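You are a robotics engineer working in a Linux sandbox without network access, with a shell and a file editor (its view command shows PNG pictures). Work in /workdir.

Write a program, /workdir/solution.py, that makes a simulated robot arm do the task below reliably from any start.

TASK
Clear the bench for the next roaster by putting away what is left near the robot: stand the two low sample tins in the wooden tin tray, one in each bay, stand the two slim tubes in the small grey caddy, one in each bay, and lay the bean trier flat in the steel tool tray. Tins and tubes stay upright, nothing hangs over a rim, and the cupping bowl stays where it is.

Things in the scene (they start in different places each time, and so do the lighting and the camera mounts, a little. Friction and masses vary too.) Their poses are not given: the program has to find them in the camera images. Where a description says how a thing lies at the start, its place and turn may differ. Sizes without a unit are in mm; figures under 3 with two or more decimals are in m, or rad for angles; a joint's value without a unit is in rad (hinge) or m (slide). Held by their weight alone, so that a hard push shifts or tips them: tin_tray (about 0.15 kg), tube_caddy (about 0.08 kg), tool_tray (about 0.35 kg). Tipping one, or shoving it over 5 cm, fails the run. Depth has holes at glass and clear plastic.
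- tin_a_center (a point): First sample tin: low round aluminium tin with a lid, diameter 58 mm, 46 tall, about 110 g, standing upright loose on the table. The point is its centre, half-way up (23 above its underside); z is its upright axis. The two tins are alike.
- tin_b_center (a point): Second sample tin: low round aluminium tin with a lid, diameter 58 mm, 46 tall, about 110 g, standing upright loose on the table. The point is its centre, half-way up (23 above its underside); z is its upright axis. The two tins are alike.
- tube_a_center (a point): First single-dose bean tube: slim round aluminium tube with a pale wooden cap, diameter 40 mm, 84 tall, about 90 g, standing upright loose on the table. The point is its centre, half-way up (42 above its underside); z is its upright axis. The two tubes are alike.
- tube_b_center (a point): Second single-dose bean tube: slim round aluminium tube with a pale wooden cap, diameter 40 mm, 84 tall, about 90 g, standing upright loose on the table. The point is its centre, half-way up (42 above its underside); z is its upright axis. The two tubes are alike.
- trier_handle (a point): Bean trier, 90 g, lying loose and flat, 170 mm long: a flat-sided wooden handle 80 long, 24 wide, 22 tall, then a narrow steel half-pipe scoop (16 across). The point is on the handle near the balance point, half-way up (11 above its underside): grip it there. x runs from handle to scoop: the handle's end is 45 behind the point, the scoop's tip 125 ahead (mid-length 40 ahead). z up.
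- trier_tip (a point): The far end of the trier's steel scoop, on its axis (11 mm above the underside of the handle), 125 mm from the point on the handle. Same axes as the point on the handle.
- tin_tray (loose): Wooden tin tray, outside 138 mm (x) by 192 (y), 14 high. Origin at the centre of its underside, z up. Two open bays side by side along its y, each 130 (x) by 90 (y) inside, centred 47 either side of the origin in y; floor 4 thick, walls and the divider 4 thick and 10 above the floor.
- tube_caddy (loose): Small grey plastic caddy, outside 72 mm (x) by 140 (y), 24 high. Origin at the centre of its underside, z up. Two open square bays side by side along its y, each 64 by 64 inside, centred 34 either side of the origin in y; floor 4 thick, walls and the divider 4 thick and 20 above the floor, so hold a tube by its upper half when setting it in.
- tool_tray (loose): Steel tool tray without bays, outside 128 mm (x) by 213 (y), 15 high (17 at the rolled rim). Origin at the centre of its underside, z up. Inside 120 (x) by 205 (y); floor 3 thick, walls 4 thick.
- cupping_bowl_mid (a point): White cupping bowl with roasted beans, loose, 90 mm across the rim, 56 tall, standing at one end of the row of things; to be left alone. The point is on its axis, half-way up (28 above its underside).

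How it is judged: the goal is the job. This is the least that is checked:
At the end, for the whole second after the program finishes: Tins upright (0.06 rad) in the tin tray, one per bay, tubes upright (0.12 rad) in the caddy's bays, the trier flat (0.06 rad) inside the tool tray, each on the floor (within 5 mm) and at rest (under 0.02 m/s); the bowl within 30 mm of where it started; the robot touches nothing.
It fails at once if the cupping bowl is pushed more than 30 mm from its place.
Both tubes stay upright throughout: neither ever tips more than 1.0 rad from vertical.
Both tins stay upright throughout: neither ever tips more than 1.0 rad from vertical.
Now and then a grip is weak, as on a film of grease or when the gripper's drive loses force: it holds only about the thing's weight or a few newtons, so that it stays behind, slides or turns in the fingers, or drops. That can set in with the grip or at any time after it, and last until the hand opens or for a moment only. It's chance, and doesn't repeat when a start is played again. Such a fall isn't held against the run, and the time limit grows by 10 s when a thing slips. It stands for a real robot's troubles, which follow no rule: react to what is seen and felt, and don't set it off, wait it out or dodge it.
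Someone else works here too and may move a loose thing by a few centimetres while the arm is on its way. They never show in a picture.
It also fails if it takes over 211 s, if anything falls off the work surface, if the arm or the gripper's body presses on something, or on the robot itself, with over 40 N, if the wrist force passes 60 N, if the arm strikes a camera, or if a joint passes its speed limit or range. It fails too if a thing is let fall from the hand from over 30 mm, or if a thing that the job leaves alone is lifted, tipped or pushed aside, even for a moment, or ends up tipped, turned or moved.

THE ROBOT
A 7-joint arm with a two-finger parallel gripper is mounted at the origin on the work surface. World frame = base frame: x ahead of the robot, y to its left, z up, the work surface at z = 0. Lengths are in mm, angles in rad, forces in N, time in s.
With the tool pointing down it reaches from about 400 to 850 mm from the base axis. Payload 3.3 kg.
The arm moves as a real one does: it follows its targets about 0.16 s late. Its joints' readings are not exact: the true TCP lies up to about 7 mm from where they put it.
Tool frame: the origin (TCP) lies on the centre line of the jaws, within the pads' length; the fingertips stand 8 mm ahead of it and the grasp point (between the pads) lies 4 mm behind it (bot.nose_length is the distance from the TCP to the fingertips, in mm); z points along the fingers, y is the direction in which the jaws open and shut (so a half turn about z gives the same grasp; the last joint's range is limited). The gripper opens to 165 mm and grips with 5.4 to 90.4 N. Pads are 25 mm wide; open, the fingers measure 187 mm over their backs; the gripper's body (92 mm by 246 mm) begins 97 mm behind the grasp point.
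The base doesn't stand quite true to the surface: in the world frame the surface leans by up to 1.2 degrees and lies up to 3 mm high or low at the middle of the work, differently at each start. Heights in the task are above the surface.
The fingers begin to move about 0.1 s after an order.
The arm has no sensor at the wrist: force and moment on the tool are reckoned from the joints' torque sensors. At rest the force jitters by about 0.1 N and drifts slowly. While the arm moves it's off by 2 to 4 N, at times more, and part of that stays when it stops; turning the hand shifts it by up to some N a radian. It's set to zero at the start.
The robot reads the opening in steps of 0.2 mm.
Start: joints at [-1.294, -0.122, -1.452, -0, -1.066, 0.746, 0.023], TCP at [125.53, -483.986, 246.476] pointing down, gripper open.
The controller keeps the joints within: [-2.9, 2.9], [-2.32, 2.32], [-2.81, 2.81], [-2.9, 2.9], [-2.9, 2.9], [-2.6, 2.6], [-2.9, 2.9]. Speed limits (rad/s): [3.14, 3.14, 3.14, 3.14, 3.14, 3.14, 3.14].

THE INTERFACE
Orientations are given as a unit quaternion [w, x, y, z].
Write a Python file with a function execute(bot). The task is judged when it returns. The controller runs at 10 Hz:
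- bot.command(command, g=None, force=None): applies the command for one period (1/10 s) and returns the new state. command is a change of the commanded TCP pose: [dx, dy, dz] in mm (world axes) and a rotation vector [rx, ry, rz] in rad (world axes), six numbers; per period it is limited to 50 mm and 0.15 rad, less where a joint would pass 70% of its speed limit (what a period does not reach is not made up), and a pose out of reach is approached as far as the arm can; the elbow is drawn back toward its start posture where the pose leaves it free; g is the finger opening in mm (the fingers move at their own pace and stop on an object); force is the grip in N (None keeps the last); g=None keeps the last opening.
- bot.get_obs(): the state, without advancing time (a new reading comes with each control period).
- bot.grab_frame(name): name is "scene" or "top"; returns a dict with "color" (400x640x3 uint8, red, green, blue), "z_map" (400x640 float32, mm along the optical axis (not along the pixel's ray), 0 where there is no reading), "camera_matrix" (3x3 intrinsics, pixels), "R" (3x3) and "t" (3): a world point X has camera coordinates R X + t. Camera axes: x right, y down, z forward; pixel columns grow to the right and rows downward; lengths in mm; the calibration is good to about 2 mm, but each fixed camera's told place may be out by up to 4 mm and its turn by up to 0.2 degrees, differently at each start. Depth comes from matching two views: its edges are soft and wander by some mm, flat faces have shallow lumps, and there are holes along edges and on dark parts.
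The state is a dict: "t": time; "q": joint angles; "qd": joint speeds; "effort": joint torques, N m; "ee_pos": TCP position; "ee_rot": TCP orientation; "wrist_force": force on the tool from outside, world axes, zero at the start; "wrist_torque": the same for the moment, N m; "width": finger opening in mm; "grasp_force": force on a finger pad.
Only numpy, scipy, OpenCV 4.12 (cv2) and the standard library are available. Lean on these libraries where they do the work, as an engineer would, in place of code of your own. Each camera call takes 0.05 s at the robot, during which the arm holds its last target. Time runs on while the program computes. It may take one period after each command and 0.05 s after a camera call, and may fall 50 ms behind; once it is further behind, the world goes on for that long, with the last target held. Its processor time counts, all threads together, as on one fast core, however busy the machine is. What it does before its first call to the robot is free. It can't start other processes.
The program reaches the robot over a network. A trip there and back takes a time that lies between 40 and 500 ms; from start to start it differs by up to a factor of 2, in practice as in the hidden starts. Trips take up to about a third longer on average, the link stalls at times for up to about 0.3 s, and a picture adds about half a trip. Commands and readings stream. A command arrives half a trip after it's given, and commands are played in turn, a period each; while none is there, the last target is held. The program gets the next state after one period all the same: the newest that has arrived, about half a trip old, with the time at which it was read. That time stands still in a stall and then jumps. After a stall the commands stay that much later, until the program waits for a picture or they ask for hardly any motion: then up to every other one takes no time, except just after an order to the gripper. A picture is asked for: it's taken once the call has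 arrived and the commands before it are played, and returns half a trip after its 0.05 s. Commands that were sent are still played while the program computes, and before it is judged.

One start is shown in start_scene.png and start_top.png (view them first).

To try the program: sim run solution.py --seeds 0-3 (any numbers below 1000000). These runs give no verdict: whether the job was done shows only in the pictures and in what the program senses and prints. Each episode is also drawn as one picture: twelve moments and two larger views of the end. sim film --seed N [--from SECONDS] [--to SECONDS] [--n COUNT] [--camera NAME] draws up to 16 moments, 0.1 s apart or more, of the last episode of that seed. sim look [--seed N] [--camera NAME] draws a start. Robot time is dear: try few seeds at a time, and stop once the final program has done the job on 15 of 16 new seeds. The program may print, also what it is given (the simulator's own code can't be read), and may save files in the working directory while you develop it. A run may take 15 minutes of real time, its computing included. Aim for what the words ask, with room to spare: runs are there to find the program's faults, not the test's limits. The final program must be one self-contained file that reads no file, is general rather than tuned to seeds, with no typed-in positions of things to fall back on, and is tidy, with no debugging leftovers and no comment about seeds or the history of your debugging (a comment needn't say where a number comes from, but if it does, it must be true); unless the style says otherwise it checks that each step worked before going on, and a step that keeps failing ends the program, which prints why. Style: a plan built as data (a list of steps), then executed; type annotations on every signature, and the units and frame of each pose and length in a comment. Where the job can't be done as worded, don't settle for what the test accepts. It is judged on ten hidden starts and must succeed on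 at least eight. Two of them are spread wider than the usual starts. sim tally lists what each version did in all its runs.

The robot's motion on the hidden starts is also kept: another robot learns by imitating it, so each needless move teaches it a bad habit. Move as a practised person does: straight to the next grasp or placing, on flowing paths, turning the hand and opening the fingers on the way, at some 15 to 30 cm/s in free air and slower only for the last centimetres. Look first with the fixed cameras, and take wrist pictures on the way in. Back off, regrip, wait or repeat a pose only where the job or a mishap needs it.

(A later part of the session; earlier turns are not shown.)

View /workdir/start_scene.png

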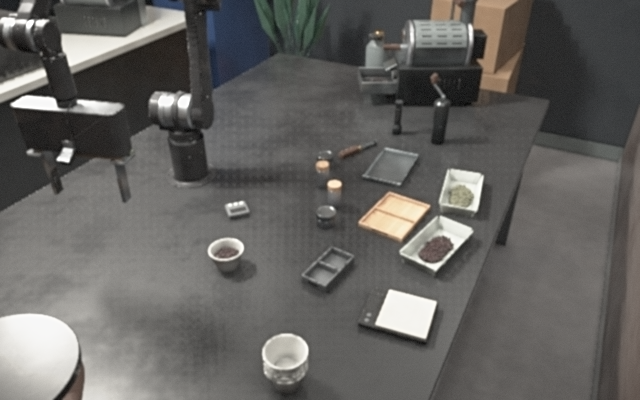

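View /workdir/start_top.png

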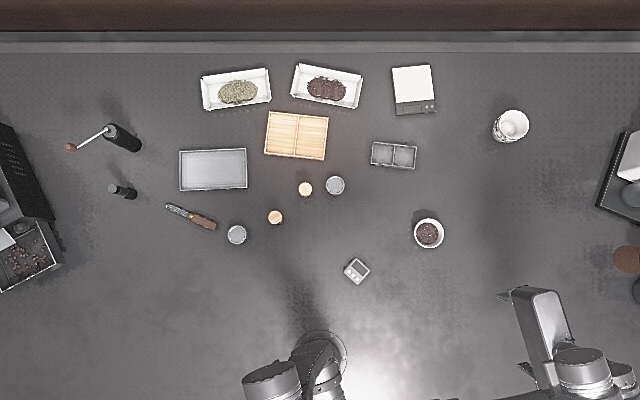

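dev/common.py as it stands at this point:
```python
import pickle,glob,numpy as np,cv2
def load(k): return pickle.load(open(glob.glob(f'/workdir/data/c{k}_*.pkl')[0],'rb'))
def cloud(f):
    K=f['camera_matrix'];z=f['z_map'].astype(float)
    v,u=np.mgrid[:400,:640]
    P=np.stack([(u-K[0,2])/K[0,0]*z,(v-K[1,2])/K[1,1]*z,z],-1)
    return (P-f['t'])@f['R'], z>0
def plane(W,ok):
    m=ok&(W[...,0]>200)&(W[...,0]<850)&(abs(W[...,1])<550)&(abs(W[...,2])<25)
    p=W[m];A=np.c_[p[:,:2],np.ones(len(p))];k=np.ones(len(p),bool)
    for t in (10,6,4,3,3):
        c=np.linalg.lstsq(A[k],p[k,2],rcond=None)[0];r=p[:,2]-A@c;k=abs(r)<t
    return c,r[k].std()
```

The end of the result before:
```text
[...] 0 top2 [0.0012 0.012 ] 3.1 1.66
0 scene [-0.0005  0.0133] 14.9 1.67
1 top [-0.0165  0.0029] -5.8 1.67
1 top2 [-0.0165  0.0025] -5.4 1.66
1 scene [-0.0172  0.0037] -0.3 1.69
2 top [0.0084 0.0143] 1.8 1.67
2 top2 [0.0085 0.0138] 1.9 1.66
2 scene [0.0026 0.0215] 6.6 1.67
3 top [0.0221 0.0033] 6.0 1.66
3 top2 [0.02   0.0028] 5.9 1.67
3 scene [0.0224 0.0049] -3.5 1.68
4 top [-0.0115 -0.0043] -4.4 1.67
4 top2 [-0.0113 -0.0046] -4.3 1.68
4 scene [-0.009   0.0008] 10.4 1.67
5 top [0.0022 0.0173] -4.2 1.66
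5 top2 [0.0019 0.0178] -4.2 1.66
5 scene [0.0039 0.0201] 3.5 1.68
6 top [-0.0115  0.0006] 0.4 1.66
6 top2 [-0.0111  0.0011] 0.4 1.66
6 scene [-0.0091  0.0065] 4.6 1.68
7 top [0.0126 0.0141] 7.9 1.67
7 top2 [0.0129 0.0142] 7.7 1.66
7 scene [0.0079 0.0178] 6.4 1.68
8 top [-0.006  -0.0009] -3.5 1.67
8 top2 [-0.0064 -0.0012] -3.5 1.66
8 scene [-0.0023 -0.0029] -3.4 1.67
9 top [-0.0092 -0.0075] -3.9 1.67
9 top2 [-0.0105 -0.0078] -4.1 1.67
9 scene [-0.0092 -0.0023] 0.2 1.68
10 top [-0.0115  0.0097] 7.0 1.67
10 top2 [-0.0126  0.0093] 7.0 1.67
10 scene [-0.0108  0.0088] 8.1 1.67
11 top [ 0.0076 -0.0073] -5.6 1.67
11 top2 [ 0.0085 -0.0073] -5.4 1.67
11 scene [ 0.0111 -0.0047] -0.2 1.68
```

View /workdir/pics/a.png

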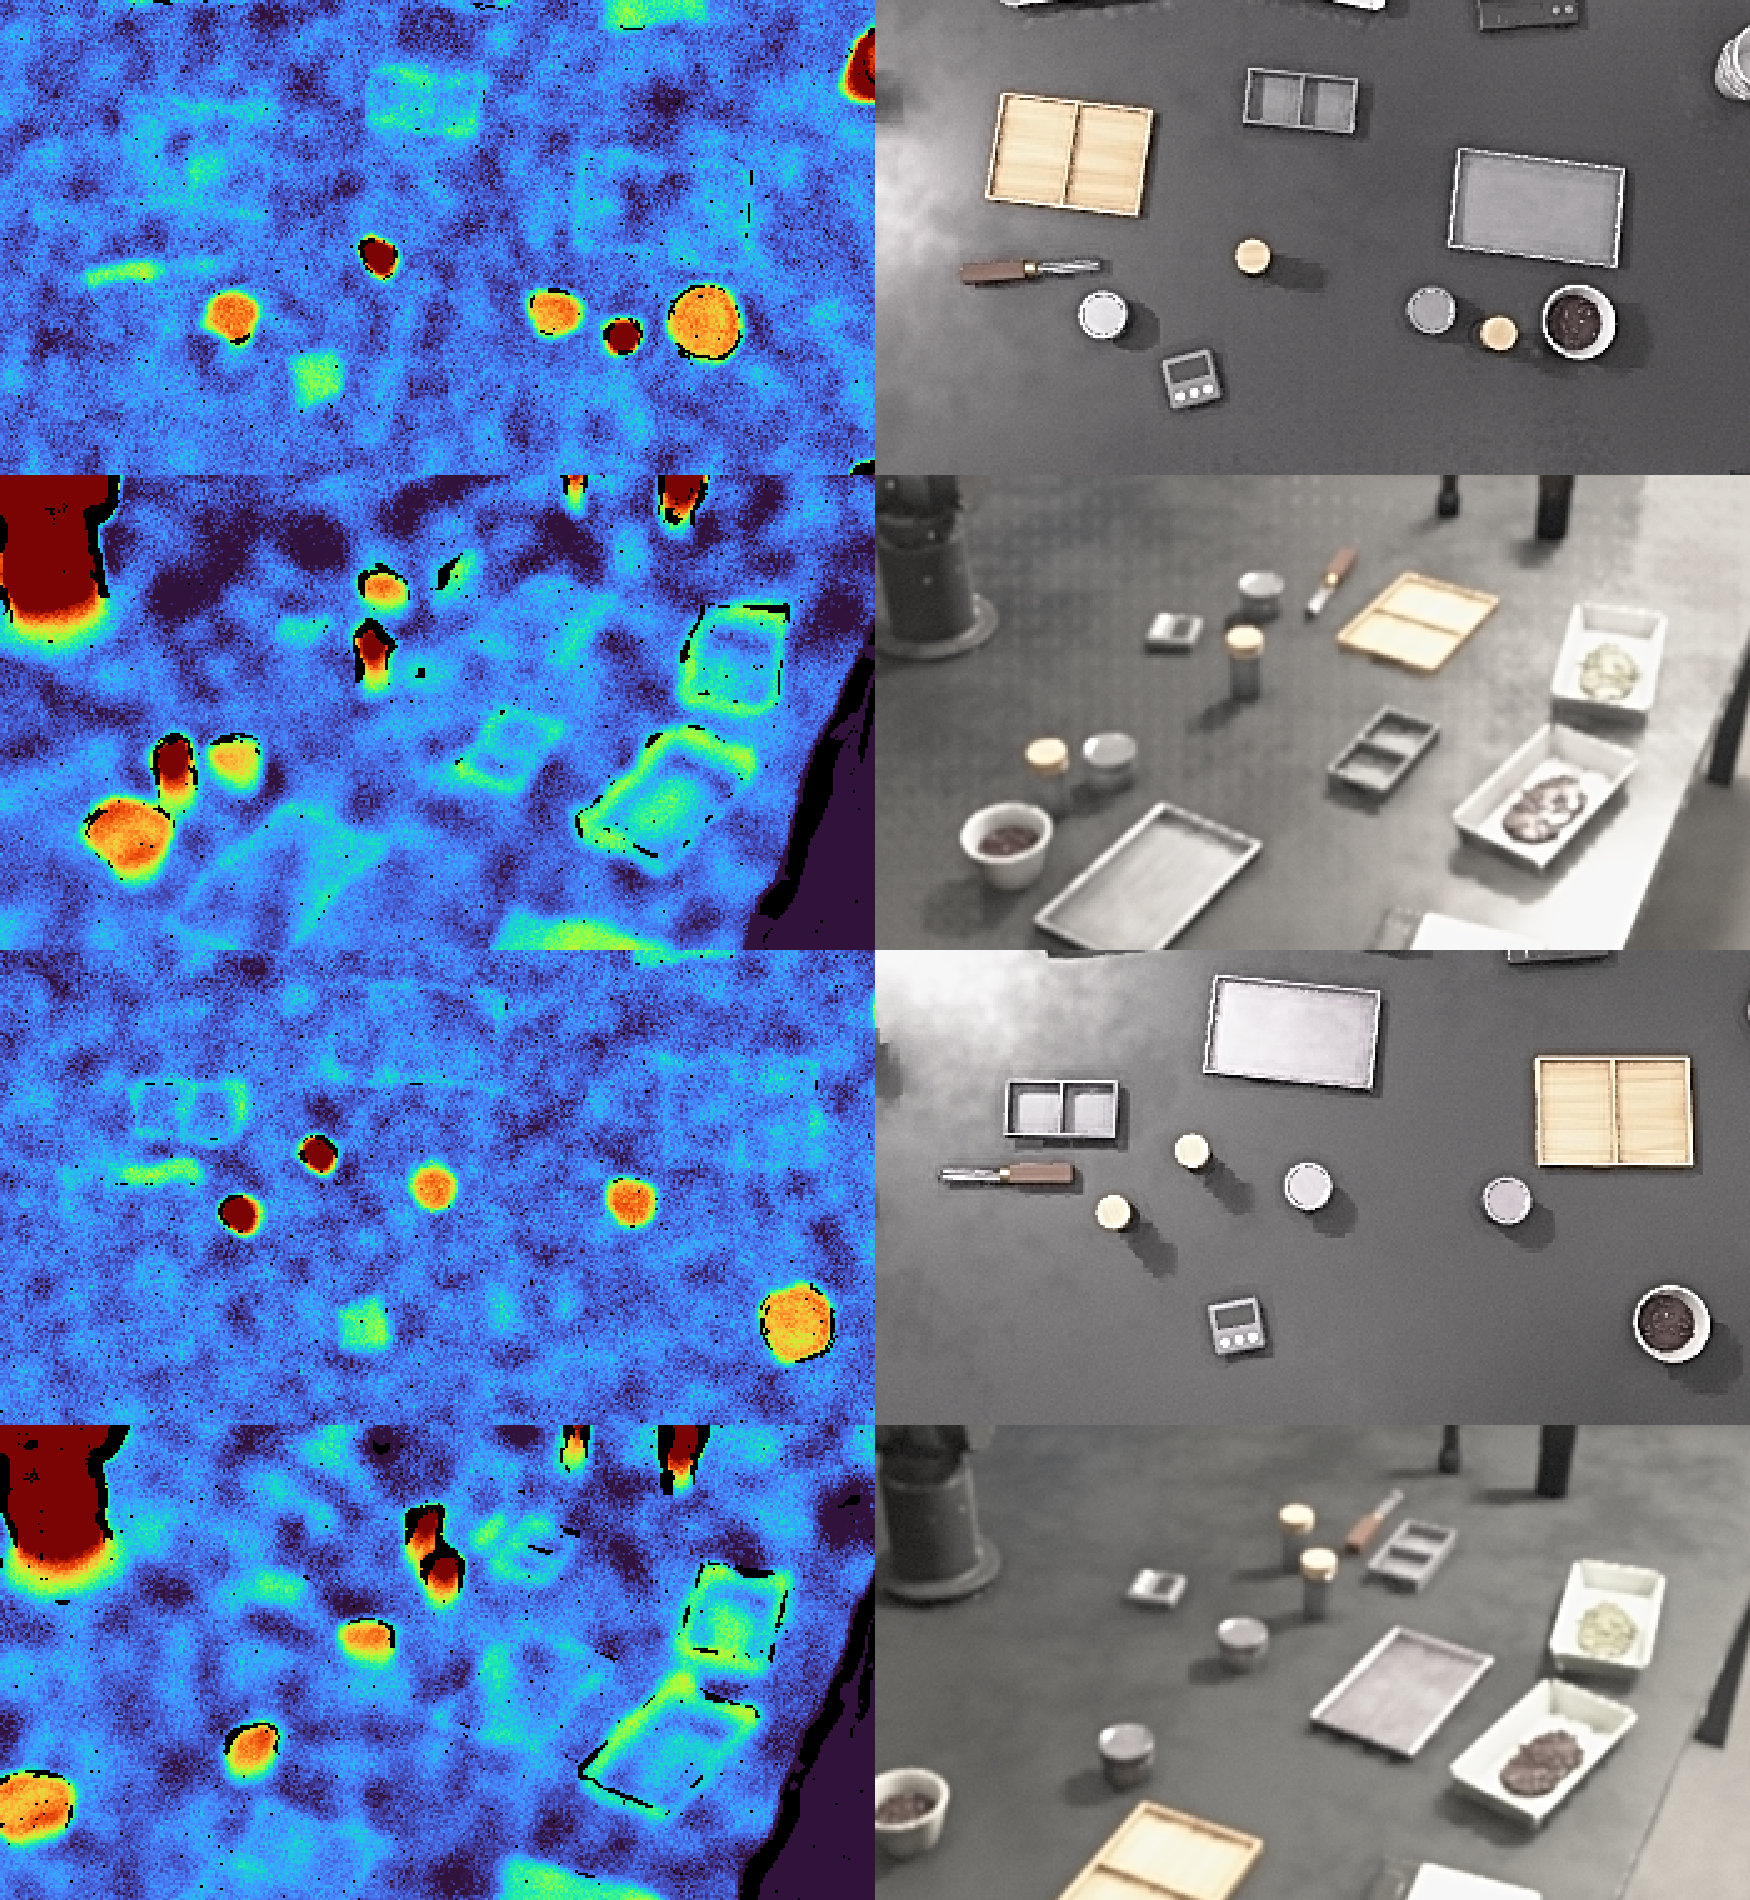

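```bash
cd /workdir/dev; python3 -c "
from common import *
ims=[cv2.resize(load(k)['top']['color'][115:260,150:470],None,fx=3,fy=3,interpolation=cv2.INTER_CUBIC) for k in (0,1,4,5,6,7,10,11)]
g=np.vstack([np.hstack(ims[i*2:i*2+2]) for i in range(4)])
cv2.imwrite('../pics/a.png',g[...,::-1])
d=load(2)
a=d['top']['z_map'];b=d['top2']['z_map'];W,ok=cloud(d['top']);c,s=plane(W,ok)
h=W[...,2]-W[...,0]*c[0]-W[...,1]*c[1]-c[2]
m=(slice(270,310),slice(100,500));k=(a[m]>0)&(b[m]>0)
print(h[m][k].std(),(a-b)[m][k].std()/1.41, (d['top']['color'].astype(float)-d['top2']['color']).std())
"; python3 -c "import scipy,matplotlib;print(scipy.__version__)"
```

View /workdir/pics/a.png

```text
5.739739481953563 3.136234 3.37017967781599
Traceback (most recent call last):
  File "<string>", line 1, in <module>
    import scipy,matplotlib;print(scipy.__version__)
    ^^^^^^^^^^^^^^^^^^^^^^^
ModuleNotFoundError: No module named 'matplotlib'
```

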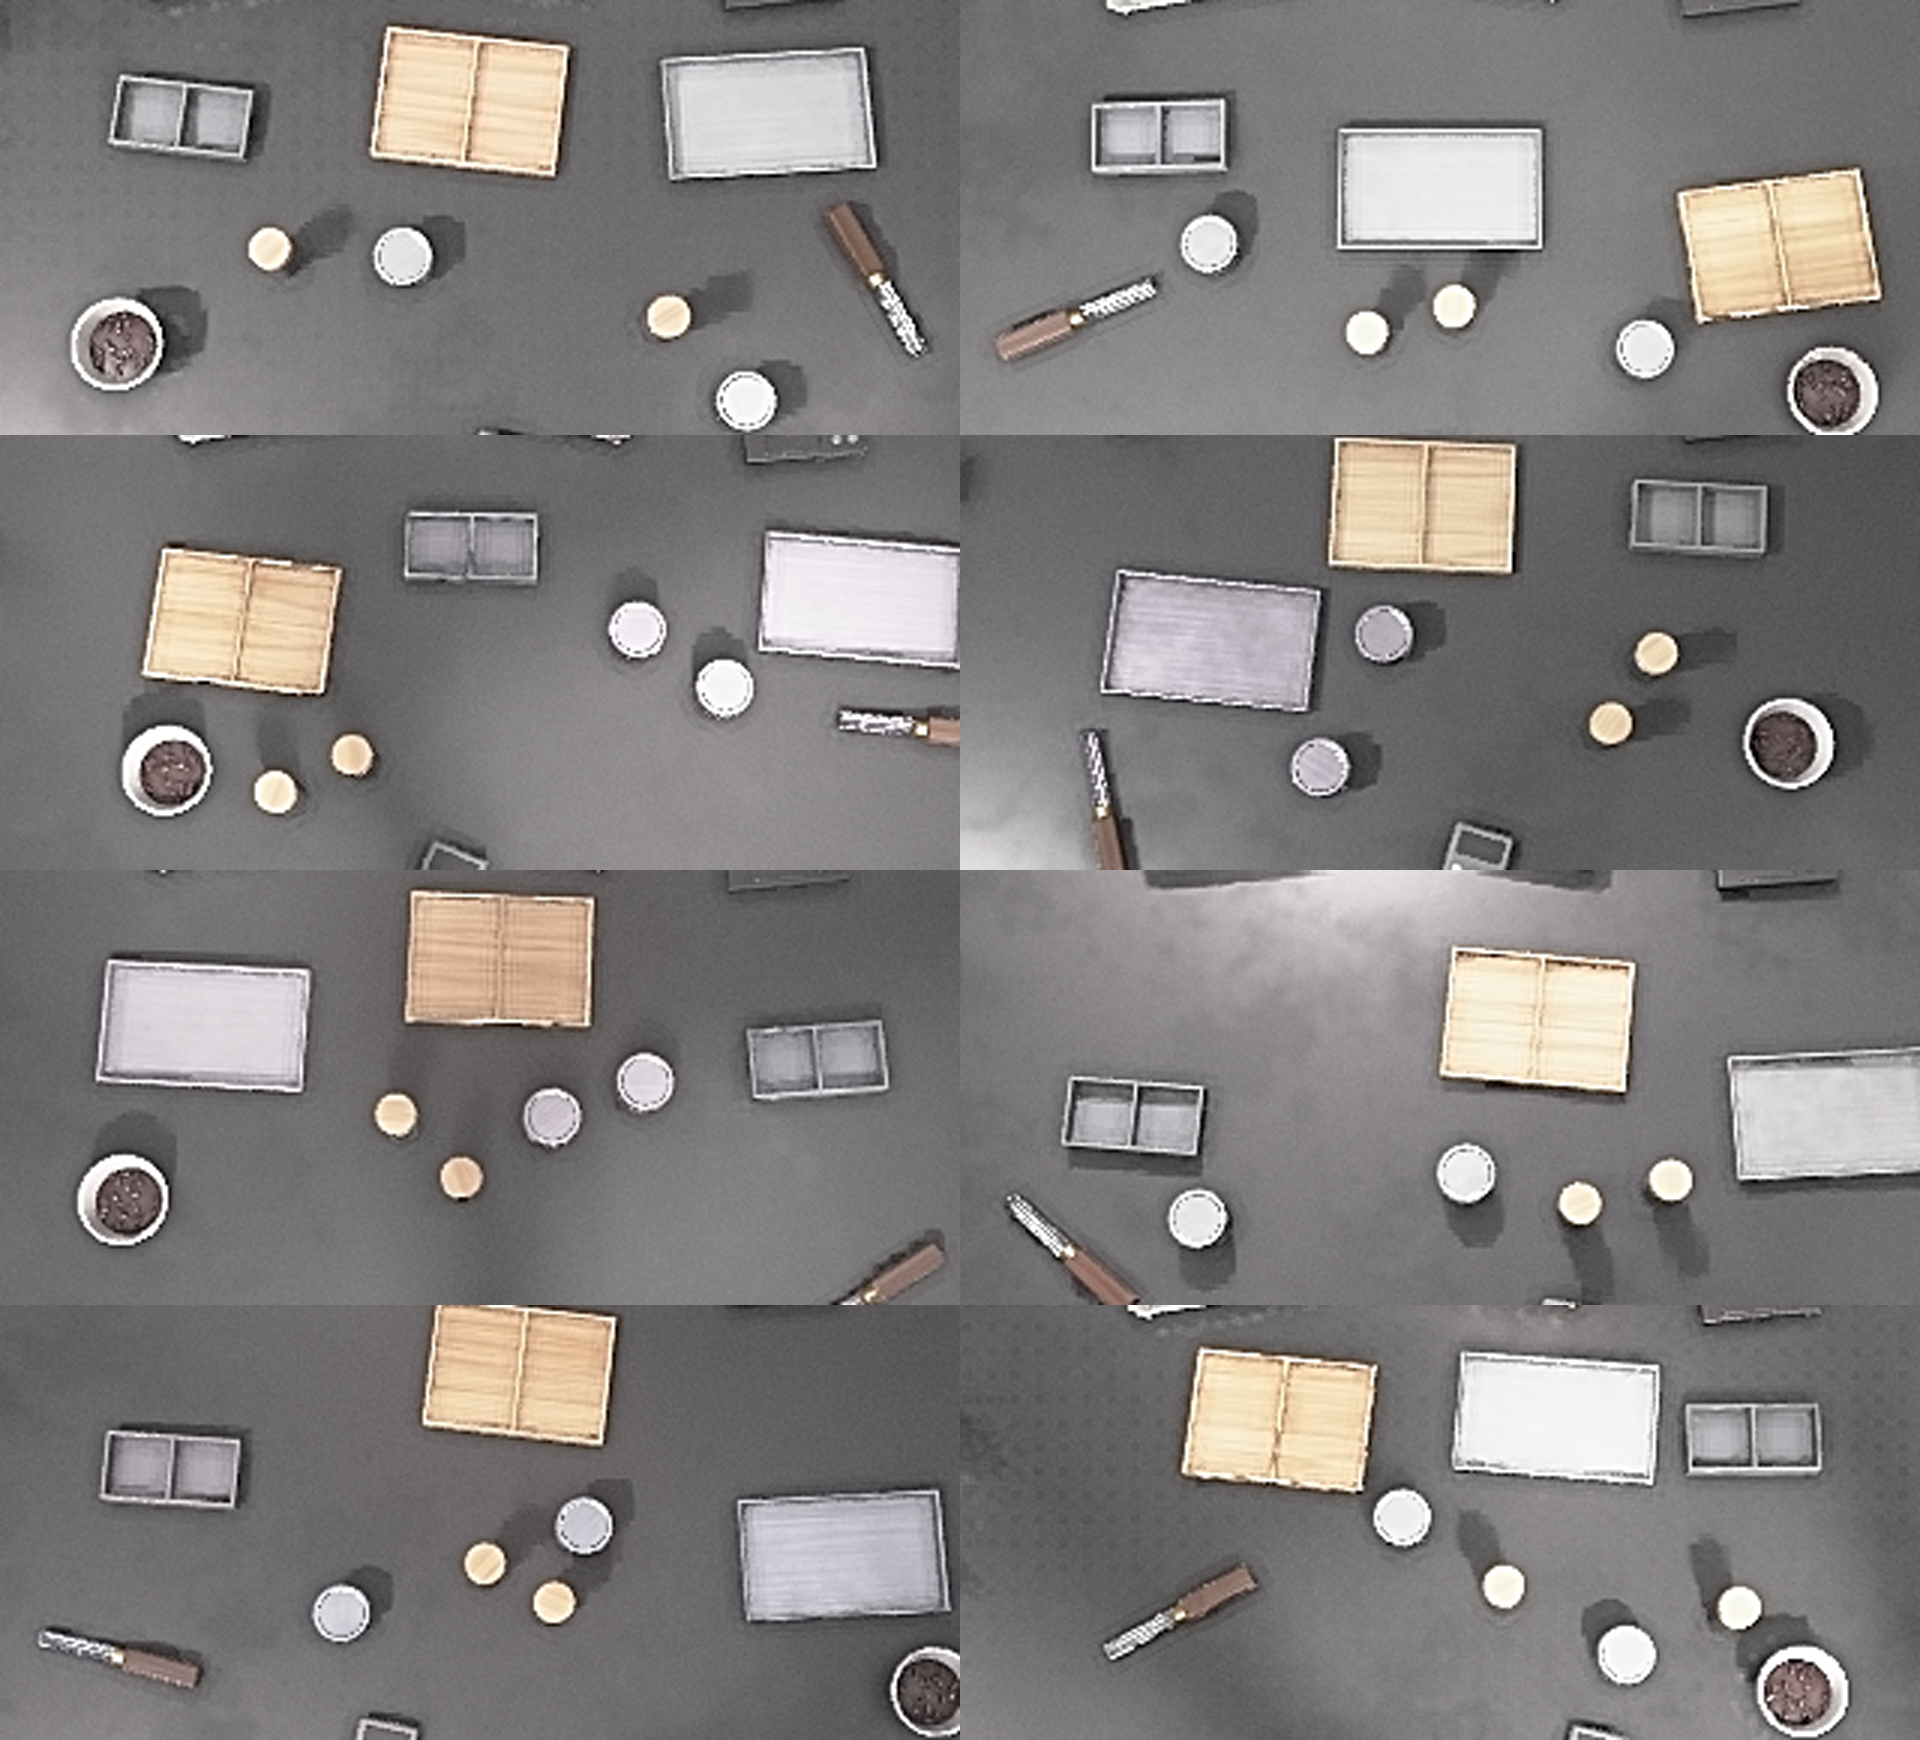

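```bash
cd /workdir/dev; cat > p1.py <<'E'
"""Clear the bench: tins into the tin tray, tubes into the caddy, the trier into the tool tray.

Units are mm, rad, N and s. Positions are in the world (base) frame unless a comment says
otherwise. A "height" is measured up from the work surface. A "pose" of a thing is
(x mm, y mm, yaw rad) of its own frame in the world frame, as the top camera sees it.
"""
from __future__ import annotations

from dataclasses import dataclass, field
from typing import Any, Callable

import cv2
import numpy as np
from scipy import ndimage
from scipy.spatial.transform import Rotation

Array = np.ndarray
cv2.setNumThreads(1)


class StepFailed(Exception):
    """A step did not work; the message says why."""


# ---------------------------------------------------------------- geometry

def turn(yaw: float) -> Array:
    """2x2 rotation by yaw (rad)."""
    return np.array([[np.cos(yaw), -np.sin(yaw)], [np.sin(yaw), np.cos(yaw)]])


def wrap(angle: Any, period: float = 2 * np.pi) -> Any:
    """The equivalent angle (rad) nearest to zero."""
    return (angle + period / 2) % period - period / 2


def ring(radius: float, count: int = 32) -> Array:
    """Points (mm) on a circle about the origin."""
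    a = np.arange(count) * 2 * np.pi / count
    return radius * np.c_[np.cos(a), np.sin(a)]


def line(x0: float, y0: float, x1: float, y1: float, step: float = 7.0) -> Array:
    """Points (mm) spread evenly along a segment."""
    count = max(2, int(np.hypot(x1 - x0, y1 - y0) / step) + 1)
    return np.linspace((x0, y0), (x1, y1), count)


def frame(x0: float, x1: float, half_y: float, step: float = 7.0) -> Array:
    """Points (mm) on the rectangle x0..x1 by -half_y..half_y."""
    return np.vstack([line(x0, y, x1, y, step) for y in (-half_y, half_y)]
                     + [line(x, -half_y, x, half_y, step) for x in (x0, x1)])


def patch(x0: float, x1: float, half_y: float, step: float = 7.0) -> Array:
    """Points (mm) filling the rectangle x0..x1 by -half_y..half_y."""
    return np.vstack([line(x0, y, x1, y, step) for _, y in line(0, -half_y, 0, half_y, step)])


def disc(radius: float) -> Array:
    """Points (mm) filling a circle about the origin."""
    points = patch(-radius, radius, radius, radius / 3.01)
    return points[np.hypot(*points.T) <= radius + 0.1]


# ---------------------------------------------------------------- what the things look like

@dataclass(frozen=True)
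class Cue:
    """Points of a thing at which a feature image should be bright (weight > 0) or dark."""
    feature: str
    points: Array  # mm, in the thing's frame
    height: float  # mm above its underside
    weight: float


@dataclass(frozen=True)
class Kind:
    name: str
    height: float  # mm
    outline: Array  # mm, in the thing's frame
    period: float  # rad after which it looks the same; 0 for a round thing
    cues: tuple[Cue, ...]
    inner: Array  # mm, in the thing's frame: where its height is checked
    inner_range: tuple[float, float]  # mm above its underside: what depth may read there
    min_score: float
    bays: tuple[float, ...] = ()  # mm along its y: centres of the bays
    floor: float = 0.0  # mm above its underside


def round_kind(name: str, radius: float, height: float, top: str, lowest: float) -> Kind:
    """A round thing (mm) whose top is brighter than its surroundings."""
    cues = (Cue("ridge", ring(radius - 2), height, 0.3), Cue("ridge", ring(radius + 3), height, -0.3),
            Cue(top, disc(radius - 7), height, 0.4), Cue(top, ring(radius + 12), height, -0.3))
    return Kind(name, height, ring(radius), 0.0, cues, disc(radius * 0.55), (lowest, height + 10), 0.45)


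def tray_kind(name: str, size: tuple[float, float, float], floor: float, bays: tuple[float, ...],
              inner_range: tuple[float, float], wooden: bool) -> Kind:
    """An open tray of outer size x, y, height (mm), whose rim shows as a thin bright line."""
    hx, hy, height = size[0] / 2, size[1] / 2, size[2]

    def rim(inset: float) -> Array:
        return frame(-hx + inset, hx - inset, hy - inset, 9.0)

    cues = [Cue("ridge", rim(2), height, 0.45), Cue("ridge", rim(-2.5), height, -0.25),
            Cue("ridge", rim(6.5), height, -0.15),
            Cue("warm", patch(-hx + 12, hx - 12, hy - 12, 25.0), floor, 0.2 if wooden else -0.2)]
    if len(bays) == 2:
        cues += [Cue("ridge", line(-hx + 8, y, hx - 8, y), height, weight)
                 for y, weight in ((0.0, 0.1), (-4.5, -0.05), (4.5, -0.05))]
    return Kind(name, height, frame(-hx, hx, hy), np.pi, tuple(cues),
                patch(-hx + 12, hx - 12, hy - 12, 12.0), inner_range, 0.4, bays, floor)


TIN = round_kind("tin", 29, 46, "tin_high", 36)
TUBE = round_kind("tube", 20, 84, "tube_high", 68)
BOWL = round_kind("bowl", 45, 56, "tin_high", 30)
TRIER = Kind(
    "trier", 22, np.vstack([frame(-45, 35, 12), frame(35, 125, 8)]), 2 * np.pi,
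    (Cue("warm", patch(-42, 33, 9, 6.0), 11, 0.7),
     Cue("warm", np.vstack([line(-42, 16, 35, 16), line(-42, -16, 35, -16), line(-49, -9, -49, 9, 3.0),
                            line(52, 0, 80, 0)]), 11, -0.7),
     Cue("busy", patch(48, 121, 4, 6.0), 8, 0.35),
     Cue("busy", np.vstack([line(50, 17, 125, 17), line(50, -17, 125, -17), line(134, -6, 134, 6, 4.0)]), 8, -0.25)),
    patch(-35, 25, 4), (8, 32), 0.45)
TIN_TRAY = tray_kind("tin tray", (138, 192, 14), 4, (-47.0, 47.0), (-4, 14), wooden=True)
CADDY = tray_kind("caddy", (72, 140, 24), 4, (-34.0, 34.0), (-2, 21), wooden=False)
TOOL_TRAY = tray_kind("tool tray", (128, 213, 16), 3, (0.0,), (-4, 12), wooden=False)
SCENE = (TIN_TRAY, TOOL_TRAY, CADDY, BOWL, TUBE, TUBE, TIN, TIN, TRIER)


# ---------------------------------------------------------------- pictures

SEARCH_RADII = (280.0, 900.0)  # mm from the base axis: the arm's reach with a margin
MAP_STEP = 3.0  # mm per cell of the search map
MAP_X, MAP_Y = np.meshgrid(np.arange(60, 960, MAP_STEP), np.arange(-750, 750, MAP_STEP))  # mm


@dataclass
class Surface:
    """The work surface: z = slope . (xy - middle) + level, in mm."""
    slope: Array
    middle: Array
    level: float = 0.0

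    def z(self, xy: Array) -> Array:
        return (xy - self.middle) @ self.slope + self.level


class View:
    """One picture with its point cloud and feature images."""

    def __init__(self, picture: dict[str, Any]) -> None:
        self.rotation, self.shift = np.asarray(picture["R"], float), np.asarray(picture["t"], float)
        self.intrinsics = np.asarray(picture["camera_matrix"], float)
        self.eye = -self.rotation.T @ self.shift  # mm, world
        self.color = picture["color"].astype(np.float32)
        self.grey = self.color.mean(axis=2)
        depth = picture["z_map"].astype(np.float32)
        self.depth = cv2.medianBlur(np.where(depth > 0, depth, cv2.dilate(depth, np.ones((5, 5)))), 3)
        v, u = np.indices(depth.shape, dtype=np.float32)
        to_world = (self.rotation.T @ np.linalg.inv(self.intrinsics)).astype(np.float32)
        rays = cv2.transform(cv2.merge([u, v, np.ones_like(u)]), to_world)
        self.cloud = rays * self.depth[..., None] + self.eye.astype(np.float32)  # mm, world
        self.valid = self.depth > 0
        self.surface = self.fit_surface()
        self.height = np.where(self.valid, self.cloud[..., 2] - self.surface.z(self.cloud[..., :2]),
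                               0).astype(np.float32)
        self.features: dict[str, Array] = {}

    def fit_surface(self) -> Surface:
        """The surface as this camera's depth reads it."""
        points = self.cloud[::4, ::4][self.valid[::4, ::4]].astype(float)
        points = points[(np.hypot(*points[:, :2].T) < 850) & (points[:, 0] > 150) & (abs(points[:, 2]) < 35)]
        middle = points[:, :2].mean(axis=0)
        design = np.c_[points[:, :2] - middle, np.ones(len(points))]
        keep = np.ones(len(points), bool)
        for band in (12.0, 8.0, 6.0, 6.0, 6.0):
            plane = np.linalg.lstsq(design[keep], points[keep, 2], rcond=None)[0]
            keep = abs(points[:, 2] - design @ plane) < band
        return Surface(plane[:2], middle, plane[2])

    def feature(self, name: str) -> Array:
        """A feature image, with values of magnitude up to 1."""
        if name not in self.features:
            if name == "ridge":
                detail = cv2.GaussianBlur(self.grey, (0, 0), 0.5) - cv2.GaussianBlur(self.grey, (0, 0), 1.6)
                image = np.tanh(detail / 14)
            elif name == "busy":
                detail = abs(self.grey - cv2.GaussianBlur(self.grey, (0, 0), 1.0))
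                image = np.tanh(cv2.GaussianBlur(detail, (0, 0), 0.8) / 18)
            elif name == "warm":
                red, blue = self.color[..., 0], self.color[..., 2]
                warmth = (red - blue) / (red + blue + 40)
                image = np.clip((warmth - np.median(warmth[::4, ::4]) - 0.02) / 0.1, 0, 1)
            else:
                centre, spread = {"tin_high": (48.0, 16.0), "tube_high": (85.0, 20.0)}[name]
                image = np.exp(-((self.height - centre) / spread) ** 4)
            self.features[name] = image.astype(np.float32)
        return self.features[name]

    def project(self, xy: Array, z: Array) -> Array:
        """Pixels (..., 2) of world points given as xy (..., 2) and z (...), in mm."""
        matrix = self.intrinsics @ np.c_[self.rotation, self.shift]
        points = np.concatenate([xy, z[..., None]], axis=-1).astype(np.float32)
        return cv2.perspectiveTransform(points.reshape(-1, 1, 3), matrix).reshape(xy.shape)


def sample(image: Array, pixels: Array) -> Array:
    """Image values at pixels of shape (rows, columns, 2)."""
    return cv2.remap(image, pixels, None, cv2.INTER_LINEAR)


def placed(points: Array, poses: Array) -> Array:
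    """World xy (poses, points, 2) of points given in a thing's frame, in mm."""
    poses = np.atleast_2d(poses)
    z = (points[:, 0] + 1j * points[:, 1]) * np.exp(1j * poses[:, 2:]) + poses[:, :1] + 1j * poses[:, 1:2]
    return z.view(float).reshape(len(poses), len(points), 2)


def pose_grid(pose: Array, reach: float, step: float, yaw_reach: float, yaw_step: float) -> Array:
    """Poses within reach (mm) and yaw_reach (rad) of a pose."""
    shifts = np.arange(-round(reach / step), round(reach / step) + 1) * step
    turns = np.arange(-round(yaw_reach / yaw_step), round(yaw_reach / yaw_step) + 1) * yaw_step
    grid = np.stack(np.meshgrid(shifts, shifts, turns), axis=-1).reshape(-1, 3)
    return pose + grid[np.hypot(grid[:, 0], grid[:, 1]) <= reach * 1.01]


def refine(score: Callable[[Array], Array], pose: Array, turns: bool) -> tuple[Array, float]:
    """Climb from a pose to the best one nearby; returns it with its score."""
    for step in (2.0, 1.0, 0.4):
        poses = pose_grid(pose, 3 * step, step, 0.036 * step * turns, 0.012 * step)
        scores = score(poses)
        pose = poses[scores.argmax()]
    return pose, float(scores.max())


class Finder:
    """Fits the models of the things to a picture from the top camera."""

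    def __init__(self, view: View, surface: Surface) -> None:
        self.view, self.surface = view, surface

    def read(self, image: Array, xy: Array, height: float) -> Array:
        """Image values at world xy (rows, columns, 2) and a height, in mm."""
        return sample(image, self.view.project(xy, self.surface.z(xy) + height))

    def score(self, kind: Kind, poses: Array, lift: float = 0.0) -> Array:
        """How well a thing with its underside at height lift (mm) fits at each pose."""
        return sum(cue.weight * self.read(self.view.feature(cue.feature), placed(cue.points, poses),
                                          cue.height + lift).mean(axis=1) for cue in kind.cues)

    def height_fits(self, kind: Kind, pose: Array, lift: float = 0.0) -> bool:
        heights = self.read(self.view.height, placed(kind.inner, pose), kind.height + lift)
        return kind.inner_range[0] <= np.percentile(heights, 40) - lift <= kind.inner_range[1]

    def candidates(self, kind: Kind) -> list[tuple[Array, float]]:
        """Poses and scores of a kind's likely places anywhere within reach, the best first."""
        grid = np.dstack([MAP_X, MAP_Y])
        names = sorted({cue.feature for cue in kind.cues})
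        maps = cv2.merge([cv2.GaussianBlur(self.read(self.view.feature(name), grid, kind.cues[0].height),
                                           (0, 0), 0.6) for name in names])
        half = int(max(np.hypot(*cue.points.T).max() for cue in kind.cues) / MAP_STEP) + 2
        maps = cv2.copyMakeBorder(maps, half, half, half, half, cv2.BORDER_CONSTANT)
        best, best_yaw = np.full(MAP_X.shape, -1.0, np.float32), np.zeros(MAP_X.shape)
        for yaw in np.arange(0, max(kind.period, 0.01), 0.06 if kind.bays else 0.13):
            template = np.zeros((2 * half + 1, 2 * half + 1, len(names)), np.float32)
            for cue in kind.cues:
                u, v = np.rint(cue.points @ turn(yaw).T / MAP_STEP + half).astype(int).T
                np.add.at(template, (v, u, names.index(cue.feature)), cue.weight / len(u))
            match = cv2.matchTemplate(maps, template, cv2.TM_CCORR)
            best_yaw[match > best] = yaw
            best = np.maximum(best, match)
        radius = np.hypot(MAP_X, MAP_Y)
        peaks = np.flatnonzero((best == cv2.dilate(best, np.ones((9, 9))))
                               & (radius > SEARCH_RADII[0]) & (radius < SEARCH_RADII[1]))
        found = []
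        for i in peaks[np.argsort(-best.flat[peaks])][:8]:
            pose = np.array([MAP_X.flat[i], MAP_Y.flat[i], best_yaw.flat[i]])
            if self.height_fits(kind, pose):
                found.append(refine(lambda poses: self.score(kind, poses), pose, kind.period > 0))
        return sorted(found, key=lambda fit: -fit[1])
E
cat > t1.py <<'E'
from common import *
from p1 import *
import time
ims=[]
for k in range(12):
    d=load(k);t=time.process_time();v=View(d['top']);t1=time.process_time()-t
    s=Surface(v.surface.slope,np.array([550.,0]));F=Finder(v,s)
    im=cv2.resize(d['top']['color'],None,fx=3,fy=3,interpolation=cv2.INTER_CUBIC);txt=''
    for kind in (TIN_TRAY,TOOL_TRAY,CADDY,BOWL,TUBE,TIN,TRIER):
        c=F.candidates(kind);n=SCENE.count(kind) if 0 else (2 if kind in [TUBE] or kind is TIN else 1) if 0 else (2 if kind is TIN or kind is TUBE else 1)
        txt+=f' {kind.name}:'+','.join(f'{x[1]:.2f}' for x in c[:n+1])
        for p,sc in c[:n]:
            xy=placed(kind.outline,p)[0]
            for u in v.project(xy,s.z(xy)+(kind.height if kind is not TRIER else 11)): cv2.circle(im,tuple(np.rint(u*3+1).astype(int)),1,(255,0,0),-1)
    print(k,f'{t1:.3f} {time.process_time()-t:.2f}',txt)
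    ims.append(im[330:830,450:1450])
for j in (0,1): cv2.imwrite(f'../pics/{"ab"[j]}.png',np.vstack([np.hstack(ims[j*6+i*2:j*6+i*2+2]) for i in range(3)])[...,::-1])
E
python3 t1.py
```

View /workdir/pics/a.png

```text
0 0.072 7.08  tin tray:0.92,0.62 tool tray:0.60,0.41 caddy:0.77,0.47 bowl:0.89,0.24 tube:0.93,0.90,0.37 tin:0.91,0.86,0.41 trier:0.66
1 0.053 6.35  tin tray:0.89,0.55 tool tray:0.62,0.30 caddy:0.67,0.44 bowl:0.88,0.46 tube:0.95,0.89,0.31 tin:0.94,0.87,0.39 trier:0.60
2 0.031 5.64  tin tray:0.91,0.61 tool tray:0.63,0.42 caddy:0.76,0.47 bowl:0.90,0.24 tube:0.94,0.86,0.31 tin:0.91,0.85,0.39 trier:0.74,0.57
3 0.026 5.29  tin tray:0.96,0.59 tool tray:0.59,0.38 caddy:0.70,0.46 bowl:0.88,0.23 tube:0.94,0.88,0.40 tin:0.90,0.88,0.40 trier:0.76
4 0.036 5.32  tin tray:0.90,0.50 tool tray:0.63,0.39 caddy:0.67,0.40 bowl:0.87,0.26 tube:0.92,0.86,0.37 tin:0.92,0.92,0.40 trier:0.64,0.54
5 0.030 5.05  tin tray:0.95,0.65 tool tray:0.58,0.39 caddy:0.71,0.45 bowl:0.87,0.28 tube:0.93,0.86,0.29 tin:0.89,0.89,0.42 trier:0.82
6 0.030 5.62  tin tray:0.87,0.56 tool tray:0.64,0.31 caddy:0.76,0.46 bowl:0.82,0.25 tube:0.93,0.87,0.42 tin:0.89,0.88 trier:0.63
7 0.046 5.88  tin tray:0.80,0.45 tool tray:0.61,0.34 caddy:0.76,0.46 bowl:0.91,0.26 tube:0.94,0.91,0.33 tin:0.93,0.92,0.40 trier:0.73
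8 0.051 5.69  tin tray:0.99,0.60 tool tray:0.59,0.35 caddy:0.73,0.45 bowl:0.90,0.24 tube:0.90,0.87,0.40 tin:0.93,0.91,0.40 trier:0.68
9 0.066 6.89  tin tray:0.97,0.63 tool tray:0.63,0.38 caddy:0.78,0.47 bowl:0.89 tube:0.92,0.91,0.30 tin:0.89,0.88,0.40 trier:0.76
10 0.043 6.59  tin tray:0.96,0.55 tool tray:0.52,0.28 caddy:0.78,0.46 bowl:0.85,0.24 tube:0.94,0.91,0.41 tin:0.92,0.88,0.40 trier:0.59
11 0.027 6.07  tin tray:0.82,0.48 tool tray:0.57,0.40 caddy:0.74,0.47 bowl:0.93,0.25 tube:0.94,0.94,0.44 tin:0.92,0.90,0.41 trier:0.64
```

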